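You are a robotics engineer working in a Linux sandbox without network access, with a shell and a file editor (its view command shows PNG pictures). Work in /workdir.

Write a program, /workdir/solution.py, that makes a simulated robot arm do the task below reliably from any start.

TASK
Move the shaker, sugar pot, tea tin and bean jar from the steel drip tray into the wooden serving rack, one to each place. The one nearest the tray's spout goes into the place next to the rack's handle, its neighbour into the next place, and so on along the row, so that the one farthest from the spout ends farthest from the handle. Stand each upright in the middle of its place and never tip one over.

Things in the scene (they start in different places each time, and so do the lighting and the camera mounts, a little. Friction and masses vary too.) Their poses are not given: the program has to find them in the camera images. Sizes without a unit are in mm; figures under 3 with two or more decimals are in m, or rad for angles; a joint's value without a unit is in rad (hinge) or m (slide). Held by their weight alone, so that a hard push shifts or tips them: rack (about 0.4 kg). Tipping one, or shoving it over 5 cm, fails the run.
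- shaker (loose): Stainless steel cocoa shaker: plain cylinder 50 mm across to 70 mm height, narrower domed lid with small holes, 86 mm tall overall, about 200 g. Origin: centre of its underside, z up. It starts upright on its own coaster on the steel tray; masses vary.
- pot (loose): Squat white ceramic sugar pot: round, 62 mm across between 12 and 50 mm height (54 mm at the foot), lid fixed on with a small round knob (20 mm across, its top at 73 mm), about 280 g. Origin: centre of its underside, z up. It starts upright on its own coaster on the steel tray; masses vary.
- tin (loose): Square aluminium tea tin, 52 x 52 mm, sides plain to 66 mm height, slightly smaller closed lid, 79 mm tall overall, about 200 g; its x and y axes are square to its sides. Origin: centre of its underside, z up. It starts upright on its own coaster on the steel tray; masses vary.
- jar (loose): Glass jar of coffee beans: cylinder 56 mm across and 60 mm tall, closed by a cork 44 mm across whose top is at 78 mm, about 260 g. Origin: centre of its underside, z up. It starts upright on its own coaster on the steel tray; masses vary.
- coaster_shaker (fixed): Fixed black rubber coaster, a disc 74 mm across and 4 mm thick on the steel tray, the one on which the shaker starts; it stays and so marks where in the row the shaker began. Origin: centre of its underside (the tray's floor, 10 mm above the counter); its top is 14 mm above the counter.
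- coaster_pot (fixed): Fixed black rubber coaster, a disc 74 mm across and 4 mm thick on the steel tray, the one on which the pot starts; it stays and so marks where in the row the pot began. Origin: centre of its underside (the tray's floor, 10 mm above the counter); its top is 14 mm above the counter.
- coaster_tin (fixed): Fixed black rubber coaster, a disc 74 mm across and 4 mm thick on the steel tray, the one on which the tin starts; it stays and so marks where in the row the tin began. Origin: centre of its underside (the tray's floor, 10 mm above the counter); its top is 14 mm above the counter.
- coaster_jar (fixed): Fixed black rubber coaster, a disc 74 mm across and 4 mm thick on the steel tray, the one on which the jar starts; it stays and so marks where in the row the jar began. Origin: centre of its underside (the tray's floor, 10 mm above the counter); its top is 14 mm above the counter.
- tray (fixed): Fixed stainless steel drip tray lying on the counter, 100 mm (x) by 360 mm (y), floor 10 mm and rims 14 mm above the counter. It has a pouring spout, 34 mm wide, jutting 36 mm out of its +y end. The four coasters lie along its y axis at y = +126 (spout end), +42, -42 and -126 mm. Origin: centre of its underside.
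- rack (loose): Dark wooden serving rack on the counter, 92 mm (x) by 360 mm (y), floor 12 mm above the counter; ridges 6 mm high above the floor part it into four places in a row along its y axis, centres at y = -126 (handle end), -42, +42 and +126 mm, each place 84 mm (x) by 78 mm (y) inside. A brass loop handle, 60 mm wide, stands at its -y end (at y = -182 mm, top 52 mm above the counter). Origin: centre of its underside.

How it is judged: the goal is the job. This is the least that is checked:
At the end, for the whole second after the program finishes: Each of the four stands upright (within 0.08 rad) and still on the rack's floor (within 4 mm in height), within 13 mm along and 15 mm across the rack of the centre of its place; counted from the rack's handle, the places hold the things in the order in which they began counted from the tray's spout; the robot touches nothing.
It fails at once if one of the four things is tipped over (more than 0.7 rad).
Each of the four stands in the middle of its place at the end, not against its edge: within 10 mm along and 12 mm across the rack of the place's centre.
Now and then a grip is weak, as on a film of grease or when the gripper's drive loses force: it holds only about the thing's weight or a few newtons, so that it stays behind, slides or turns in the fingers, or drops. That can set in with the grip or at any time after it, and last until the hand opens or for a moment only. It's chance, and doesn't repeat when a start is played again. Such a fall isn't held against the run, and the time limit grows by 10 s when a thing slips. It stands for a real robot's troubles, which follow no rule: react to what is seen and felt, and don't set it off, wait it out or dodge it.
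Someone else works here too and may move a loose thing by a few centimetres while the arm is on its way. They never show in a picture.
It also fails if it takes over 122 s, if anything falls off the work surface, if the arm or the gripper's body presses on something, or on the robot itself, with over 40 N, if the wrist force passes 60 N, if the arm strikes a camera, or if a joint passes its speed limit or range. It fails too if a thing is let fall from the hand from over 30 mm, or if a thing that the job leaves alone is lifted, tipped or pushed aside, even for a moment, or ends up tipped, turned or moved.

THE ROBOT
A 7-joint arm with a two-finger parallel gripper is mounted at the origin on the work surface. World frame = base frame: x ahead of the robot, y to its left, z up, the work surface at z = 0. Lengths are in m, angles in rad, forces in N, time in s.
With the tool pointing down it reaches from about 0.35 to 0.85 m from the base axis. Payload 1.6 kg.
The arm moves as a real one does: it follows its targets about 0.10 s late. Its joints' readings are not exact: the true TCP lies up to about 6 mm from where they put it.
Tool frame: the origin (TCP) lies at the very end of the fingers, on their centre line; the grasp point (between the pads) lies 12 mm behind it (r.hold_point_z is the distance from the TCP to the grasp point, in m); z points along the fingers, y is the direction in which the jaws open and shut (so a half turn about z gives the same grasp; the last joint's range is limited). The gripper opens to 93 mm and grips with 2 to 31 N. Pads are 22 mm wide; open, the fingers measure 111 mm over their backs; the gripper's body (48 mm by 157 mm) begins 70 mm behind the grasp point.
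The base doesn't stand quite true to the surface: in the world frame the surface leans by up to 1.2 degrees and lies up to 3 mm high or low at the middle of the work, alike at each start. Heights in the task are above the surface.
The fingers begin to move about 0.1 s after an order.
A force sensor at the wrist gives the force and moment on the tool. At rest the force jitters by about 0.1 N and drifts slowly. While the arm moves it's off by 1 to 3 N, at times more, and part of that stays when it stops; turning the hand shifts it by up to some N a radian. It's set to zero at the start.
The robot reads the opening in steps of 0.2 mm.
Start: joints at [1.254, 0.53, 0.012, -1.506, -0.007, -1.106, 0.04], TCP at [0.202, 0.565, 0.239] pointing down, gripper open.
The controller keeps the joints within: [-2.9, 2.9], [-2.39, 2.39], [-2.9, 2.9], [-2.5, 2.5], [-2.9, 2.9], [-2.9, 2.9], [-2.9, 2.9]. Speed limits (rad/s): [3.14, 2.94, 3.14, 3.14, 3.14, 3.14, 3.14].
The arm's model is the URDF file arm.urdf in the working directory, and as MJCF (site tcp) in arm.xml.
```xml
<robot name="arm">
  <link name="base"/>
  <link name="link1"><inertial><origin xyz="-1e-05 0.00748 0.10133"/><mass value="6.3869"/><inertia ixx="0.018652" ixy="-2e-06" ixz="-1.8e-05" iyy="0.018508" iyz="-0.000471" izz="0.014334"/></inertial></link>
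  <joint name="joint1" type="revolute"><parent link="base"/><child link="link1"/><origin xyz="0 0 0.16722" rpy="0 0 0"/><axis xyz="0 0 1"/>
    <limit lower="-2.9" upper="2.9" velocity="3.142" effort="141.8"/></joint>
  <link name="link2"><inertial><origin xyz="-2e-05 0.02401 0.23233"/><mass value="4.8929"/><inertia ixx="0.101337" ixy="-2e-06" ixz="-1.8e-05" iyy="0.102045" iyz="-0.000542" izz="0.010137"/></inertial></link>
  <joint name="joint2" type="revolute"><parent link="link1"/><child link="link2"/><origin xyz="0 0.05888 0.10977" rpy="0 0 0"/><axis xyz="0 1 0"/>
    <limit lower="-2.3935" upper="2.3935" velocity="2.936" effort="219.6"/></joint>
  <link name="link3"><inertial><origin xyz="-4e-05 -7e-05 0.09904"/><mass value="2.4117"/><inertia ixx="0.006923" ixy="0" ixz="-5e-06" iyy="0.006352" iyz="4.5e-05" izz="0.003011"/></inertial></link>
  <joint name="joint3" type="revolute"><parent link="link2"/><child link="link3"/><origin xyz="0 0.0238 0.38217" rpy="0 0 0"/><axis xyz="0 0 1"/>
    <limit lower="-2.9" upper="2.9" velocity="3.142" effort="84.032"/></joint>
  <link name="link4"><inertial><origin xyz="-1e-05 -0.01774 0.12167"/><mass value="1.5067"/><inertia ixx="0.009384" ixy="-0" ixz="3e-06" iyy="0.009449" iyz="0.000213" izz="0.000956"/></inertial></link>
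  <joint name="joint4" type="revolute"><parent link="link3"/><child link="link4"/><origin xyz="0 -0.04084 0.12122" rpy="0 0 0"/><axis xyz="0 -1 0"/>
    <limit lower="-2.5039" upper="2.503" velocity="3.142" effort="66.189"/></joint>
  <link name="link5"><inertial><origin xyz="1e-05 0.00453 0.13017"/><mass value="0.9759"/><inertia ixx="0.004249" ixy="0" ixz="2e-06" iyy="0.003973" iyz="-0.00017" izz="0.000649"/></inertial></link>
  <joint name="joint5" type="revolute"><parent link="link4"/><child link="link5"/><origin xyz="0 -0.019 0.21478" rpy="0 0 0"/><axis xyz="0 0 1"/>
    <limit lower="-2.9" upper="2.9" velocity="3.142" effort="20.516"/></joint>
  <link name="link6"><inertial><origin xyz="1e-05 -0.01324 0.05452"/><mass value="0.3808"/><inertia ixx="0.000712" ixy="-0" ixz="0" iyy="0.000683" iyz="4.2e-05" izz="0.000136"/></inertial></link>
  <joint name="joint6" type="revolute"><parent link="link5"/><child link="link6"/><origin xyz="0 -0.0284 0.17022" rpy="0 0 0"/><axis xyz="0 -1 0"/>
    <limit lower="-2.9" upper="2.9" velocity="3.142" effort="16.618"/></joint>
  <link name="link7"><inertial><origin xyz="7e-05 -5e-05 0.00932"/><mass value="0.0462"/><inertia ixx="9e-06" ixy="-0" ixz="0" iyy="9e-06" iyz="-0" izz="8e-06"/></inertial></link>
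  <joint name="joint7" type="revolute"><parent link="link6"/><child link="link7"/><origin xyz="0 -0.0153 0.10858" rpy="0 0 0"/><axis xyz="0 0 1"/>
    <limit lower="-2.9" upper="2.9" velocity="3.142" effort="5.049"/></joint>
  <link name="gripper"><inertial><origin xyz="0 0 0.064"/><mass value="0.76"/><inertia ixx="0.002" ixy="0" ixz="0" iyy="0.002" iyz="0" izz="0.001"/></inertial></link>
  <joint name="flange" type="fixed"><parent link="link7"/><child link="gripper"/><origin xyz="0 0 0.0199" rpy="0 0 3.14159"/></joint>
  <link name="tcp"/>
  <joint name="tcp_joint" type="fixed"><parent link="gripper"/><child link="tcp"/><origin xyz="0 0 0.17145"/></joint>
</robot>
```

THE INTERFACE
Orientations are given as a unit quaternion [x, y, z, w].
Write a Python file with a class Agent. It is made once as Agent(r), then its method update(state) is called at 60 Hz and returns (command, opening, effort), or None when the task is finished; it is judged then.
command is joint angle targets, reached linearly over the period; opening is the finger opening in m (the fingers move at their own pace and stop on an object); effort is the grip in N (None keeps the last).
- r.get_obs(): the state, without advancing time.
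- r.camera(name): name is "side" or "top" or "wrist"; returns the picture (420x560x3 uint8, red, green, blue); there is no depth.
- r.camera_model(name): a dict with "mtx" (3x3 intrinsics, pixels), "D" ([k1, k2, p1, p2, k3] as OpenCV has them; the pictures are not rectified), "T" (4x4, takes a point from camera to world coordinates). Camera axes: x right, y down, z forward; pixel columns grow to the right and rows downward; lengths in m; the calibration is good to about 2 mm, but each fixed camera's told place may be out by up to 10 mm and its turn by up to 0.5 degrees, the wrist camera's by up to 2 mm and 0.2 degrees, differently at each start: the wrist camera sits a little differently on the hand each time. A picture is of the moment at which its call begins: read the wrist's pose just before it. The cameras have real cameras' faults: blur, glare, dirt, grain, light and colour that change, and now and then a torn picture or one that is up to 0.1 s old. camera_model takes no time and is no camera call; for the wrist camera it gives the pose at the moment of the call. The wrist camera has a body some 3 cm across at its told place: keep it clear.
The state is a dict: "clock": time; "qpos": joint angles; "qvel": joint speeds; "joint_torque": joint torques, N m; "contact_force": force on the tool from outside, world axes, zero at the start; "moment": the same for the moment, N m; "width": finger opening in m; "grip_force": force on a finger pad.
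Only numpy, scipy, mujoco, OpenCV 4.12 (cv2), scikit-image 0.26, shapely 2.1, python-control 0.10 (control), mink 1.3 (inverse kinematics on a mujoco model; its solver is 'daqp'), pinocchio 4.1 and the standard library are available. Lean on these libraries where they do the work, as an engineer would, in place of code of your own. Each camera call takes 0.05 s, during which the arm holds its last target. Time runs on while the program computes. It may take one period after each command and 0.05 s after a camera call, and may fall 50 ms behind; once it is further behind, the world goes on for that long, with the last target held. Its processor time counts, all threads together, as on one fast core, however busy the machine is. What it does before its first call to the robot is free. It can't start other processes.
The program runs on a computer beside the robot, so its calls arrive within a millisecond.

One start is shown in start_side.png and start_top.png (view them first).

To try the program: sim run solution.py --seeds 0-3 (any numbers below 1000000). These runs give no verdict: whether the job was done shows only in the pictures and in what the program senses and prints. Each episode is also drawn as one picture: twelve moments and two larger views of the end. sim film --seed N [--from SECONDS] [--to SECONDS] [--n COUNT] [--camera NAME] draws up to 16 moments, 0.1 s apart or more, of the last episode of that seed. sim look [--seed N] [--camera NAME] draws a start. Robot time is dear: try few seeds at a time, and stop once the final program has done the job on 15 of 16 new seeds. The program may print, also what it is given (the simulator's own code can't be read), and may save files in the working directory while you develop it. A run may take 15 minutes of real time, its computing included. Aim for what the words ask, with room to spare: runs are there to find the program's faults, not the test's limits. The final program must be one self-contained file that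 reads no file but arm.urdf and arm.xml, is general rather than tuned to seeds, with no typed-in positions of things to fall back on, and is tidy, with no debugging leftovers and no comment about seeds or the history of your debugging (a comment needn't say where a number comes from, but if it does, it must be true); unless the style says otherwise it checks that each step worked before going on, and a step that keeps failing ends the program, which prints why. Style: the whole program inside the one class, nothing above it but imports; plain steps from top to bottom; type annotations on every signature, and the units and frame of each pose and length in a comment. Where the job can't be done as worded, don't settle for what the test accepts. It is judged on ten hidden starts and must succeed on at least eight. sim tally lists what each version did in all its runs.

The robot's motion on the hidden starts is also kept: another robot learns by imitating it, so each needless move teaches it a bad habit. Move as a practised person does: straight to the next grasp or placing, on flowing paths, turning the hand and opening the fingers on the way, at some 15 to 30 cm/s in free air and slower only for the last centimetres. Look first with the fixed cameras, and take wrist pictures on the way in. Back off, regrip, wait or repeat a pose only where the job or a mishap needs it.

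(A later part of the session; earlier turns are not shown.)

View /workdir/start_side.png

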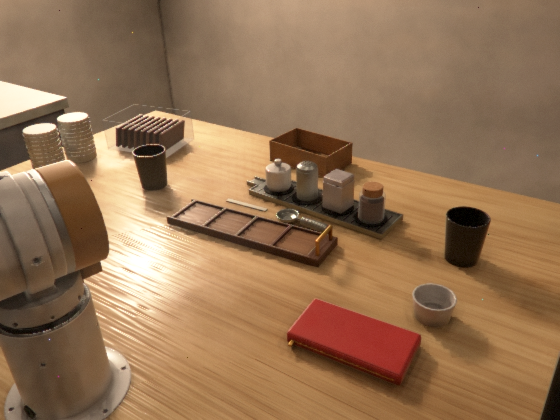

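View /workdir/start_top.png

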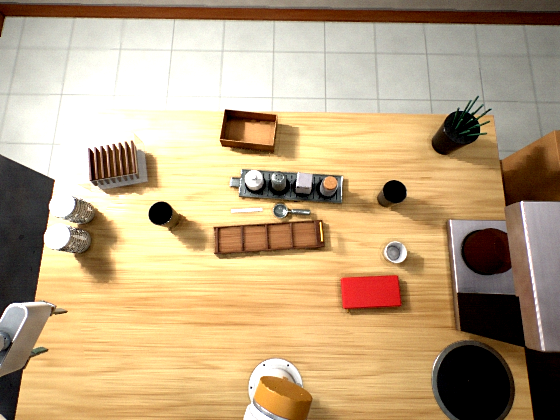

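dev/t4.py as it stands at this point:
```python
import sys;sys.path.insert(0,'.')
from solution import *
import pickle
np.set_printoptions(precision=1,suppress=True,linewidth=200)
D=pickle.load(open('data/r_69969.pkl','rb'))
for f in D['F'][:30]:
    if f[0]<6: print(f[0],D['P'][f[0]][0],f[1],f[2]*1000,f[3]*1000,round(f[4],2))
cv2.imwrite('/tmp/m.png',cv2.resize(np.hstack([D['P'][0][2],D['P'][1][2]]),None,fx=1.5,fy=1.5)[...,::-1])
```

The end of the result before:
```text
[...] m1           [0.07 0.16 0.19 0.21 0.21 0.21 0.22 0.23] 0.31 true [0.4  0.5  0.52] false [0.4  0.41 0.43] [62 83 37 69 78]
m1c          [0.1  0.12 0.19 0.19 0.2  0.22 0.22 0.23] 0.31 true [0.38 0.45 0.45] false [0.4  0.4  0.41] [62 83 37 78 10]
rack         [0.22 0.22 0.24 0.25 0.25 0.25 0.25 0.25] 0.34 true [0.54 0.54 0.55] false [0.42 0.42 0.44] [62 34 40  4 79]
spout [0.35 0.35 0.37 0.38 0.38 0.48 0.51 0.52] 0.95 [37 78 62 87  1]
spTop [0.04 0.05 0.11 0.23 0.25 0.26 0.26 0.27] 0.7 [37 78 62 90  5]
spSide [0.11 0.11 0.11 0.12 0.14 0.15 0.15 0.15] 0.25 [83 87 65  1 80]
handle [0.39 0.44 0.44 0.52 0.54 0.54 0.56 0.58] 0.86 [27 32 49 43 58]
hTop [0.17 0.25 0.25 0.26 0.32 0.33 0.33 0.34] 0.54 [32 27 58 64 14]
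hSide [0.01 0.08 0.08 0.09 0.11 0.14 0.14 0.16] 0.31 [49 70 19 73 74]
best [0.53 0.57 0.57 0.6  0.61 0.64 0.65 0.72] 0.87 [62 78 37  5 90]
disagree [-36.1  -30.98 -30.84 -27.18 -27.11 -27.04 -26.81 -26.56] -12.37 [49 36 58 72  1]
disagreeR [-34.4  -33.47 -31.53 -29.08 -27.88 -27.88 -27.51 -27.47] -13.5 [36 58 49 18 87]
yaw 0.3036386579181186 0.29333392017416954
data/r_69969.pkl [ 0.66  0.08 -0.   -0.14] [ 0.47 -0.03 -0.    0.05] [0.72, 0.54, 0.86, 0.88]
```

```bash
cd /workdir && sim run solution.py --seeds 103-107 | sed 's/peaks (forces.*limit)://'
```

```text
seed 103: ran (24.07 s, 0.31 s of it while the program computed)
   {'wrist_N': 11.92, 'joint_speed': 0.28}; upsets: ['rack was moved 18 mm at 5.0 s']
  printed:
    Done. From the handle on, with mm off centre across/along the rack: tin +6/+4, pot +6/+2, shaker +2/-1, jar +0/-0
seed 104: ran (23.67 s, 0.29 s of it while the program computed)
   {'wrist_N': 11.11, 'joint_speed': 0.3}
  printed:
    Done. From the handle on, with mm off centre across/along the rack: pot +1/-2, shaker +2/-0, tin -1/+1, jar -1/-0
seed 105: ran (24.23 s, 0.27 s of it while the program computed)
   {'wrist_N': 11.74, 'joint_speed': 0.3}; upsets: ['rack was moved 29 mm at 4.4 s']
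  printed:
    Done. From the handle on, with mm off centre across/along the rack: jar +3/-0, shaker +3/+0, tin +1/+4, pot +2/+2
seed 106: ran (23.71 s, 0.31 s of it while the program computed)
   {'wrist_N': 11.61, 'joint_speed': 0.28}
  printed:
    Done. From the handle on, with mm off centre across/along the rack: pot -0/-2, shaker +1/-2, jar -1/-1, tin +0/-1
seed 107: ran (23.97 s, 0.29 s of it while the program computed)
   {'wrist_N': 11.1, 'joint_speed': 0.3}
  printed:
    Done. From the handle on, with mm off centre across/along the rack: tin +1/-1, jar +2/-5, pot +1/+3, shaker +3/+2
seed 103 drawn, picture: /workdir/pics/film_122_103.png
seed 104 drawn, picture: /workdir/pics/film_122_104.png
seed 105 drawn, picture: /workdir/pics/film_122_105.png
seed 106 drawn, picture: /workdir/pics/film_122_106.png
seed 107 drawn, picture: /workdir/pics/film_122_107.png
5 run
```

```bash
cd /workdir && cat > dev/mont.py <<'E'
import sys,cv2,numpy as np,glob
T=[]
for s in sys.argv[1:]:
    f=max(glob.glob(f'pics/film_*_{s}.png'),key=lambda f:int(f.split('_')[1]));im=cv2.imread(f)
    a=cv2.resize(im[50:190,70:230],(400,350),interpolation=cv2.INTER_CUBIC);b=cv2.resize(im[500:640,970:1130],(400,350),interpolation=cv2.INTER_CUBIC)
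    c=cv2.resize(im[815:990,780:1020],(480,350),interpolation=cv2.INTER_CUBIC);d=cv2.resize(im[675:,:600],(467,350),interpolation=cv2.INTER_AREA)
    r=np.hstack([a,b,c,d]);cv2.putText(r,s,(5,25),0,.9,(0,255,255),2);T.append(r)
cv2.imwrite('/tmp/m.png',np.vstack(T))
E
python dev/mont.py 103 104 105 106 107
```

View /tmp/m.png

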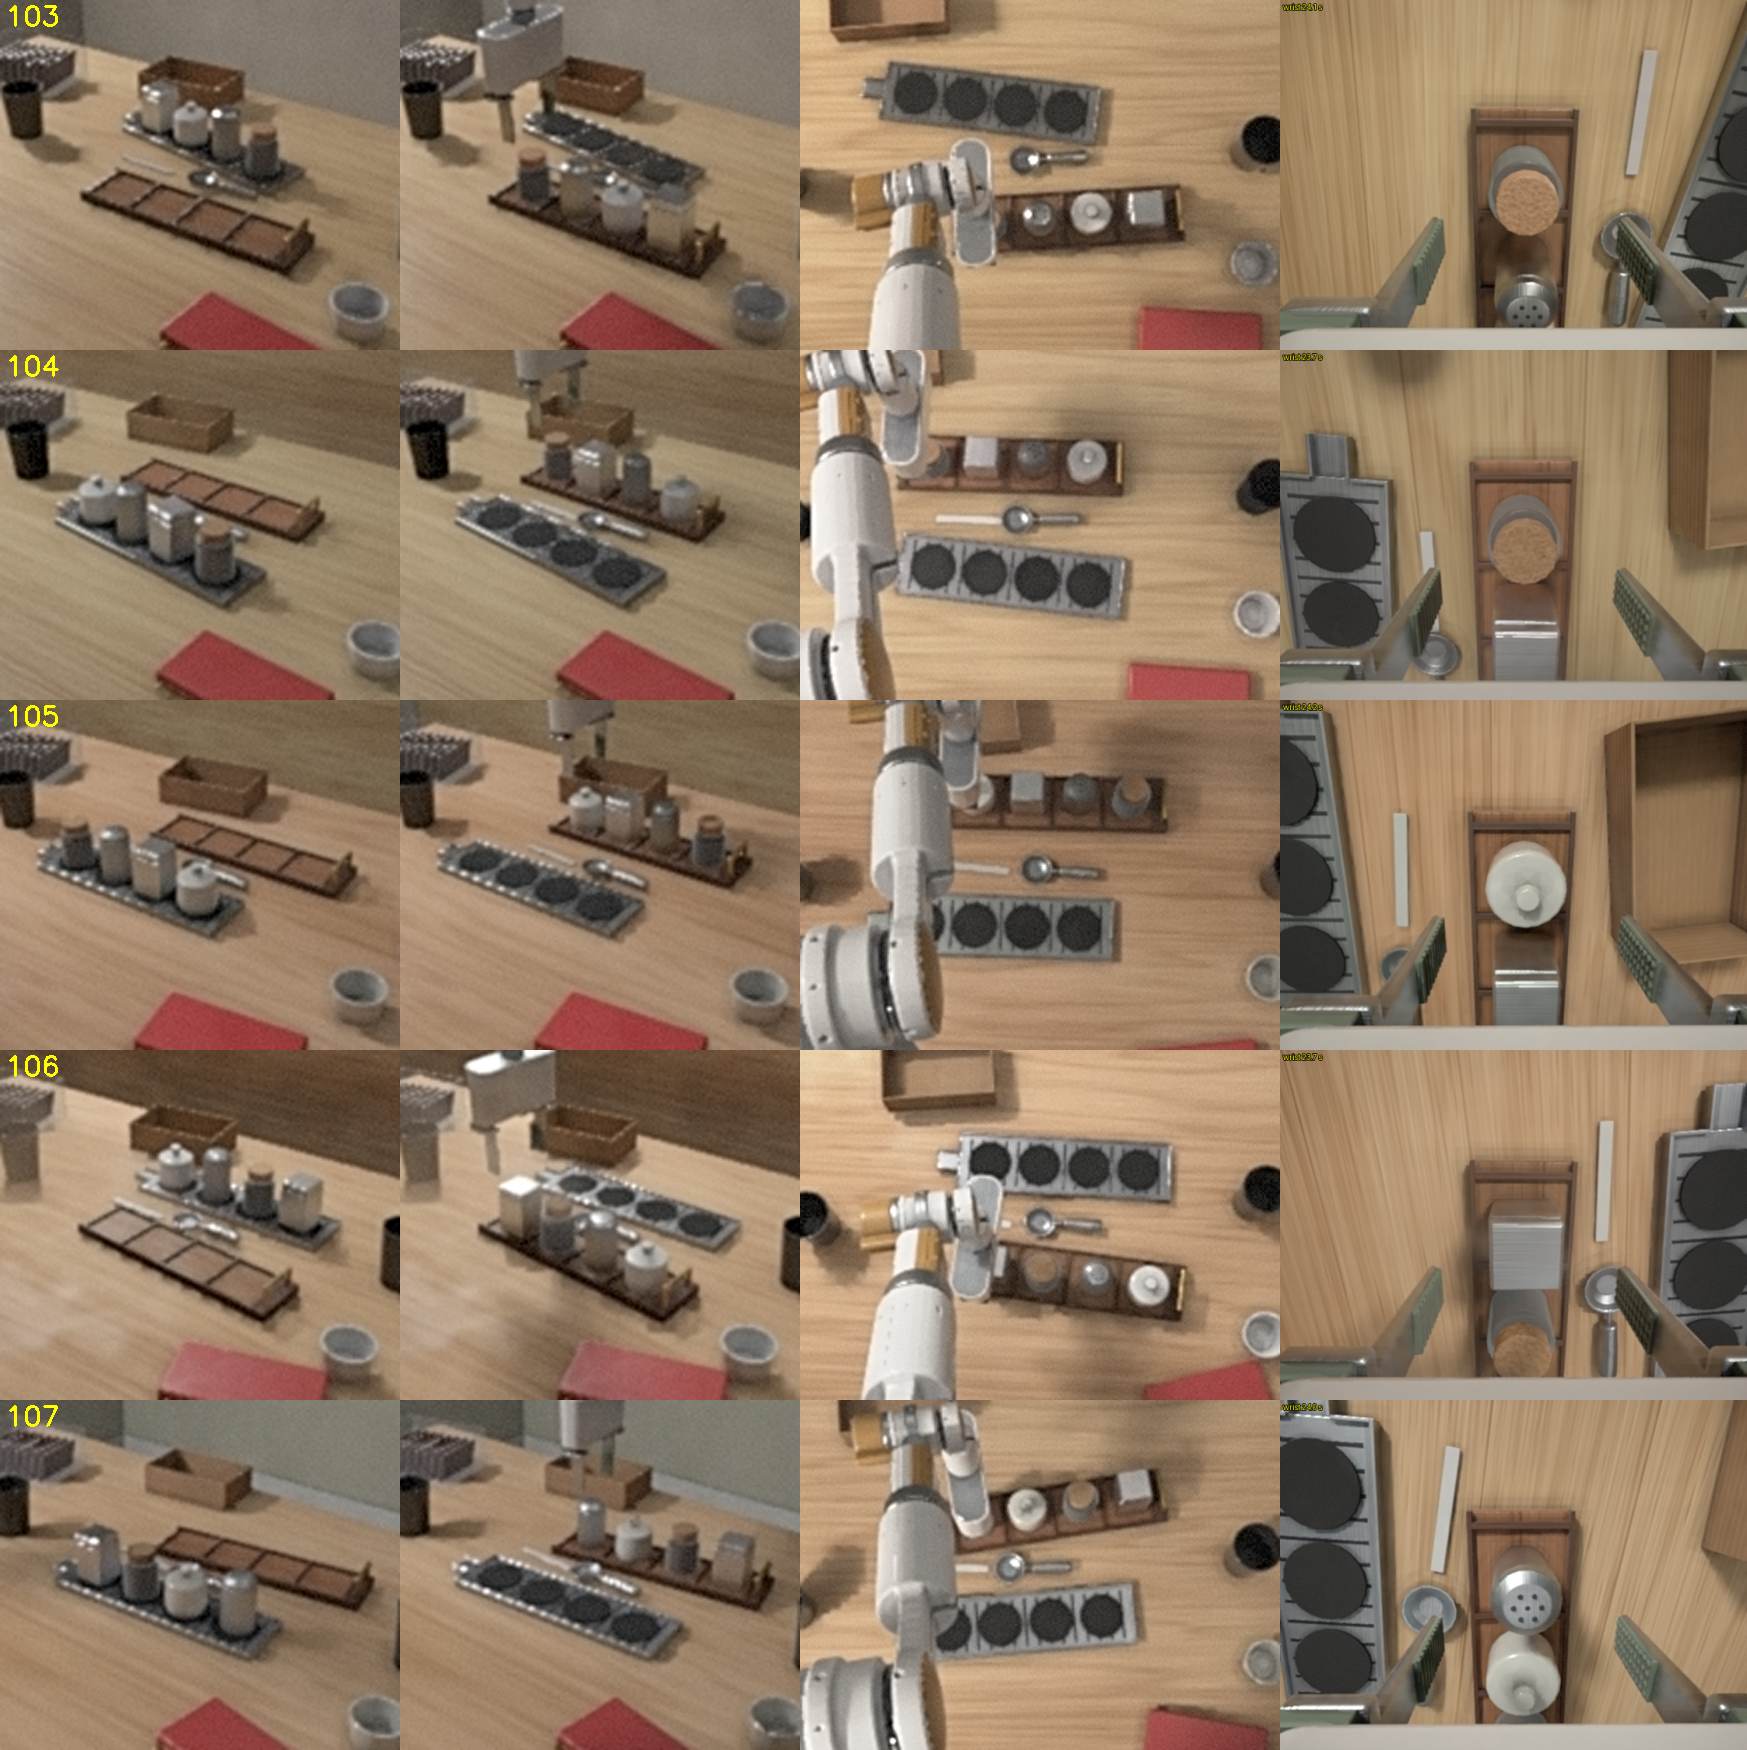

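```bash
cd /workdir && sim run solution.py --seeds 108-113 | sed 's/peaks (forces.*limit)://' | grep -v drawn; python dev/mont.py 108 109 110 111 112 113
```

View /tmp/m.png

```text
seed 108: ran (24.07 s, 0.28 s of it while the program computed)
   {'wrist_N': 11.31, 'joint_speed': 0.3}; upsets: ['rack was moved 27 mm at 4.4 s']
  printed:
    Done. From the handle on, with mm off centre across/along the rack: shaker +2/-3, jar +1/-4, tin -1/+1, pot -1/+1
seed 109: ran (24.05 s, 0.28 s of it while the program computed)
   {'wrist_N': 13.07, 'joint_speed': 0.27}
  printed:
    Done. From the handle on, with mm off centre across/along the rack: tin +3/+1, pot +2/-1, shaker +2/+0, jar +2/+1
seed 110: ran (23.12 s, 0.29 s of it while the program computed)
   {'wrist_N': 12.5, 'joint_speed': 0.27}
  printed:
    Done. From the handle on, with mm off centre across/along the rack: shaker +1/-5, pot -0/-2, tin +0/-1, jar -0/+0
seed 111: ran (24.16 s, 0.29 s of it while the program computed)
   {'wrist_N': 11.76, 'joint_speed': 0.3}
  printed:
    Done. From the handle on, with mm off centre across/along the rack: tin -0/-2, pot +0/-1, jar +1/+3, shaker +1/+0
seed 112: ran (23.83 s, 0.27 s of it while the program computed)
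   {'wrist_N': 10.99, 'joint_speed': 0.29}
  printed:
    Done. From the handle on, with mm off centre across/along the rack: tin +5/-1, jar +2/-2, shaker +2/-0, pot +1/+1
seed 113: ran (24.57 s, 0.28 s of it while the program computed)
   {'wrist_N': 11.11, 'joint_speed': 0.29}
  printed:
    Done. From the handle on, with mm off centre across/along the rack: pot -0/-1, tin +3/-3, jar +0/+3, shaker -0/+3
6 run
```

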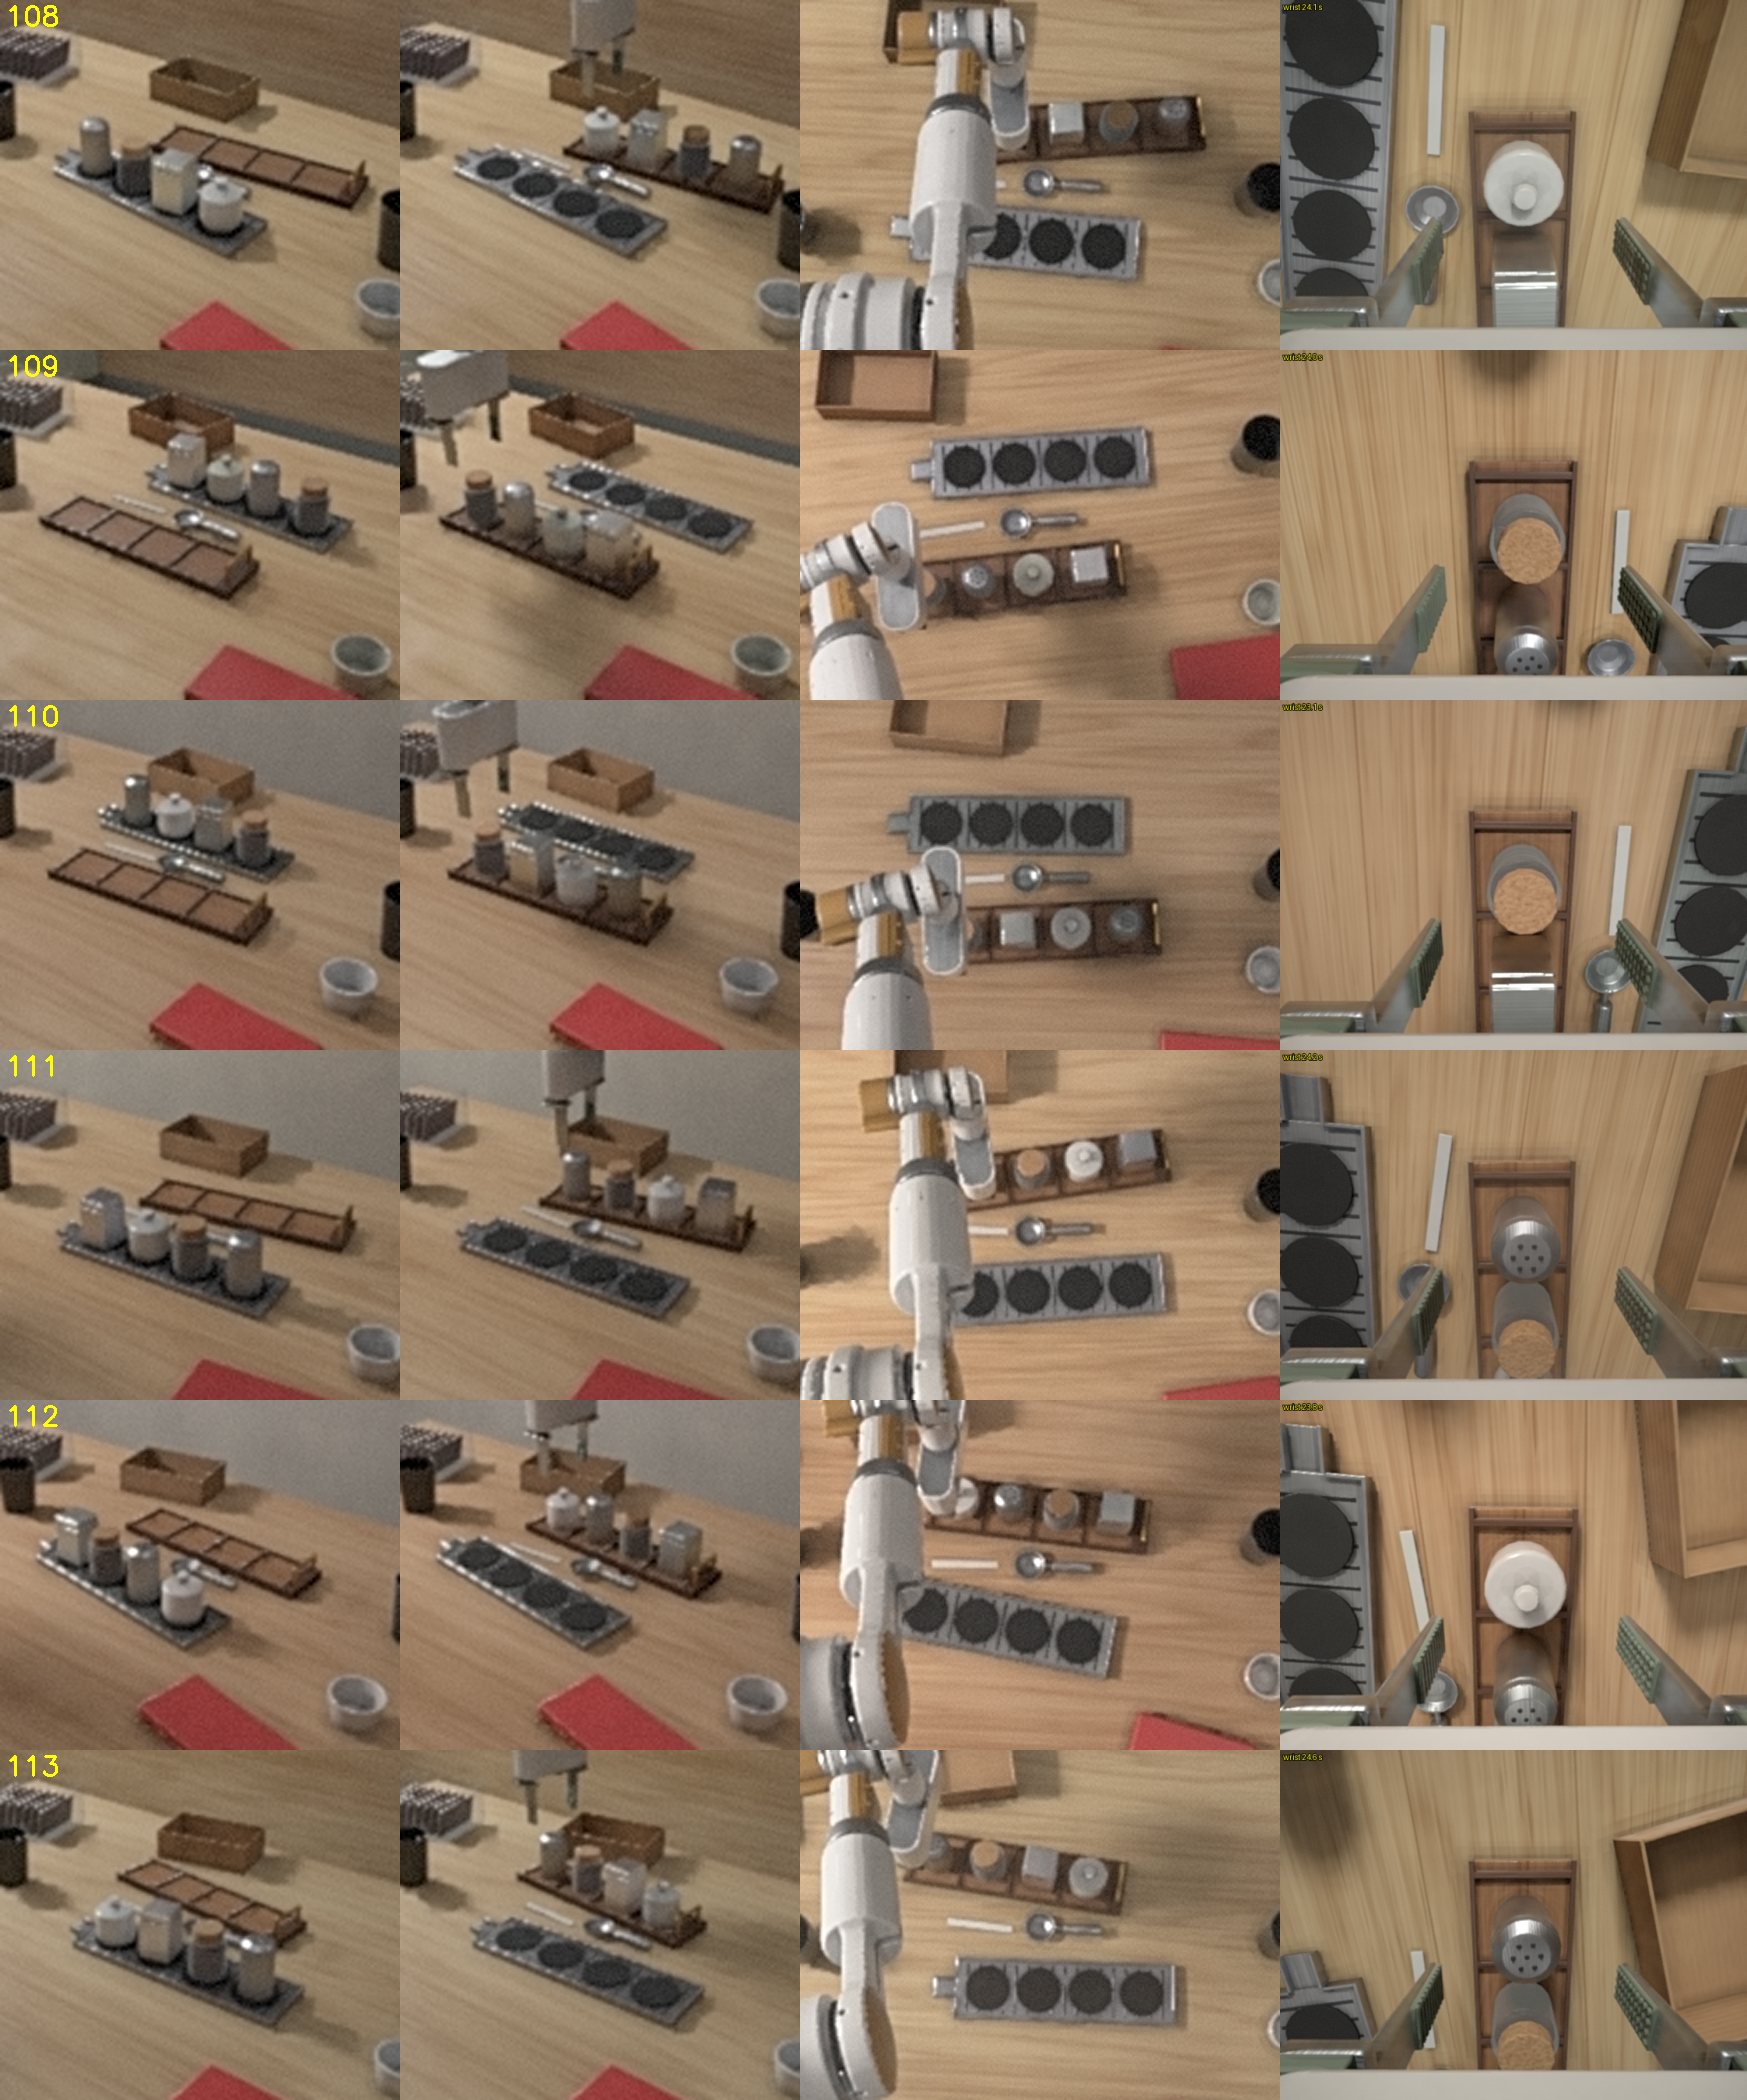

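```bash
cd /workdir && sim run solution.py --seeds 114-119 | sed 's/peaks (forces.*limit)://' | grep -v drawn; python dev/mont.py 114 115 116 117 118 119; sim tally | tail -5
```

View /tmp/m.png

```text
seed 114: ran (24.74 s, 0.26 s of it while the program computed)
   {'wrist_N': 12.18, 'joint_speed': 0.27}
  printed:
    7.7 s: the tin was not seen in the middle of its place
    Done. From the handle on, with mm off centre across/along the rack: tin +2/-5, pot +1/-2, jar +1/-1, shaker -1/+1
seed 115: ran (23.44 s, 0.26 s of it while the program computed)
   {'wrist_N': 10.69, 'joint_speed': 0.28}
  printed:
    Done. From the handle on, with mm off centre across/along the rack: jar +1/-4, pot +0/-1, shaker +1/-0, tin +0/-0
seed 116: ran (23.49 s, 0.29 s of it while the program computed)
   {'wrist_N': 10.29, 'joint_speed': 0.32}
  printed:
    Done. From the handle on, with mm off centre across/along the rack: jar +1/-3, shaker +1/+1, tin +2/-0, pot -1/+1
seed 117: ran (24.52 s, 0.27 s of it while the program computed)
   {'wrist_N': 11.67, 'joint_speed': 0.29}; upsets: ['rack was moved 29 mm at 2.5 s']
  printed:
    Done. From the handle on, with mm off centre across/along the rack: pot +1/-2, tin -3/+1, shaker -1/+1, jar +1/+0
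seed 118: ran (24.36 s, 0.28 s of it while the program computed)
   {'wrist_N': 12.66, 'joint_speed': 0.28}; upsets: ['rack was moved 15 mm at 2.3 s']
  printed:
    Done. From the handle on, with mm off centre across/along the rack: jar +8/+5, tin +0/-0, pot -0/+0, shaker +1/-2
seed 119: ran (23.58 s, 0.27 s of it while the program computed)
   {'wrist_N': 10.52, 'joint_speed': 0.27}; upsets: ['rack was moved 27 mm at 4.6 s']
  printed:
    Done. From the handle on, with mm off centre across/along the rack: tin +3/-5, shaker +4/-0, jar +4/-3, pot +0/+1
6 run
version 13, dev/run.py: 6 runs, on seeds 1,26,29,31-33; peak wrist force 12 N, highest fall 0 mm, largest shift of a thing to be left alone 0 mm
version 14, dev/run.py: 1 runs, on seeds 1; peak wrist force 12 N, highest fall 14 mm, largest shift of a thing to be left alone 0 mm
version 15, dev/run.py: 3 runs, on seeds 1,26,103; peak wrist force 12 N, highest fall 0 mm, largest shift of a thing to be left alone 0 mm
version 16, solution.py: 4 runs, on seeds 100-103; peak wrist force 13 N, highest fall 0 mm, largest shift of a thing to be left alone 0 mm
version 17, solution.py as it stands: 17 runs, on seeds 103-119; peak wrist force 13 N, highest fall 0 mm, largest shift of a thing to be left alone 0 mm
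```

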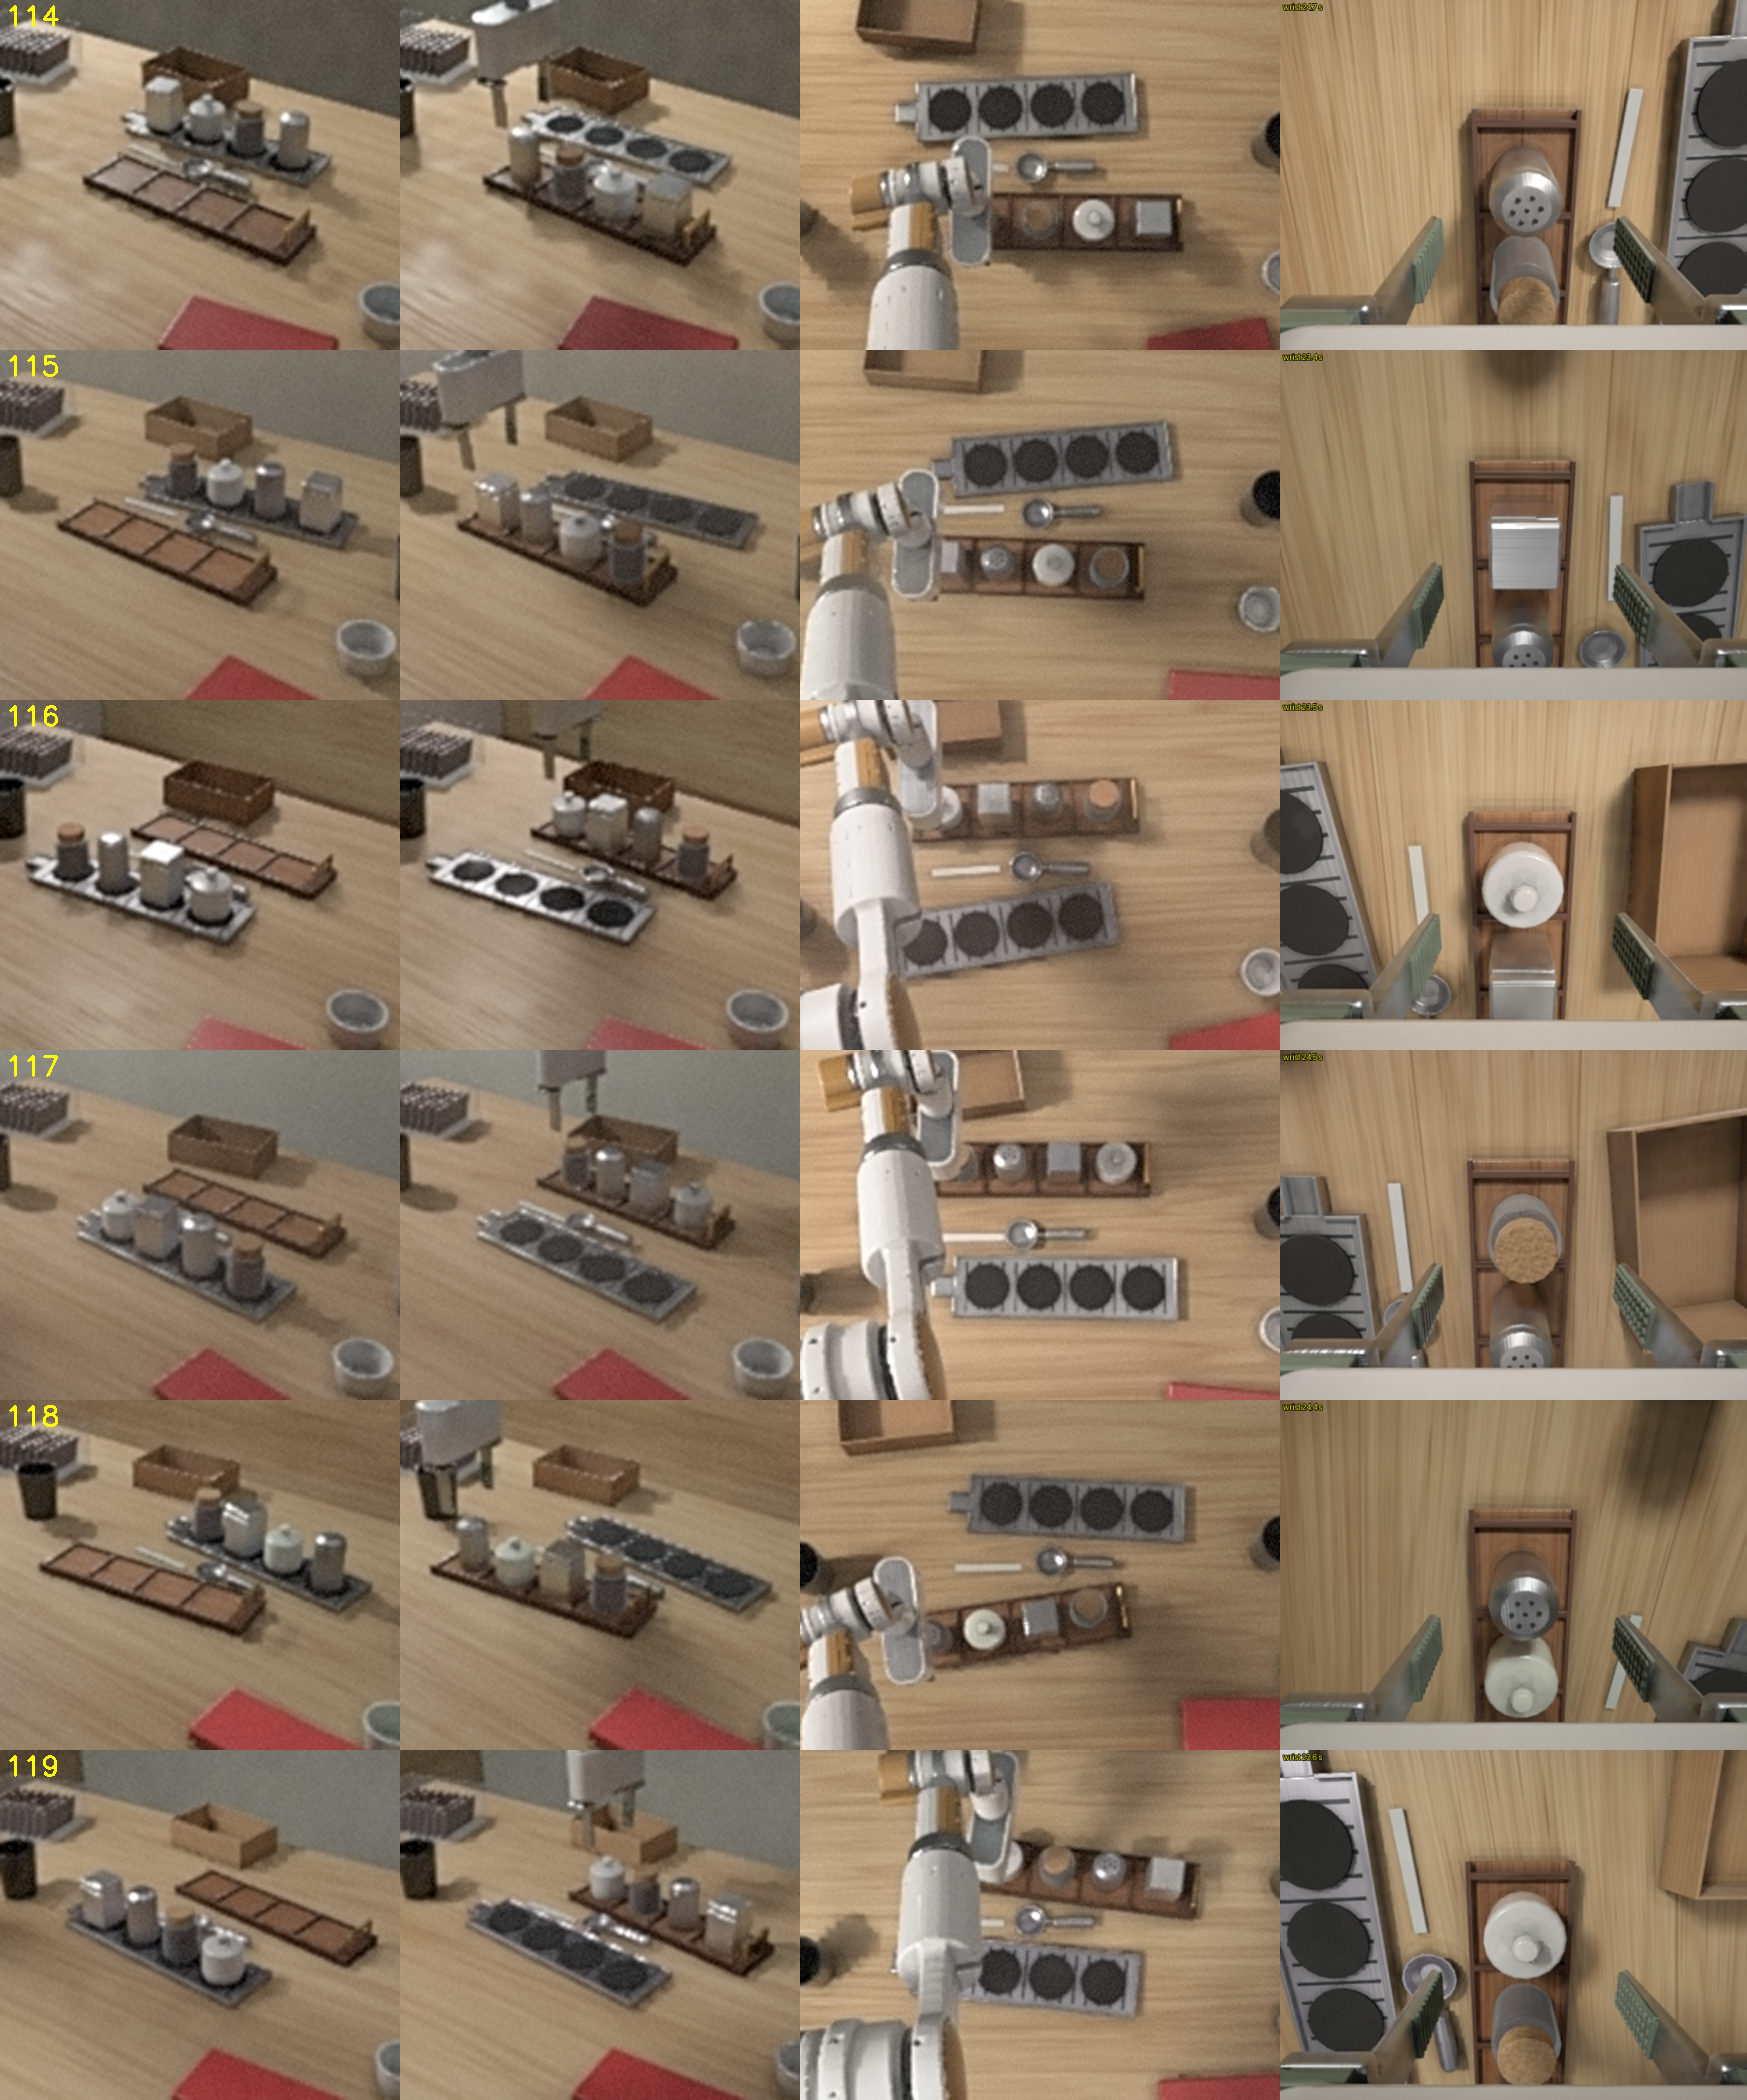

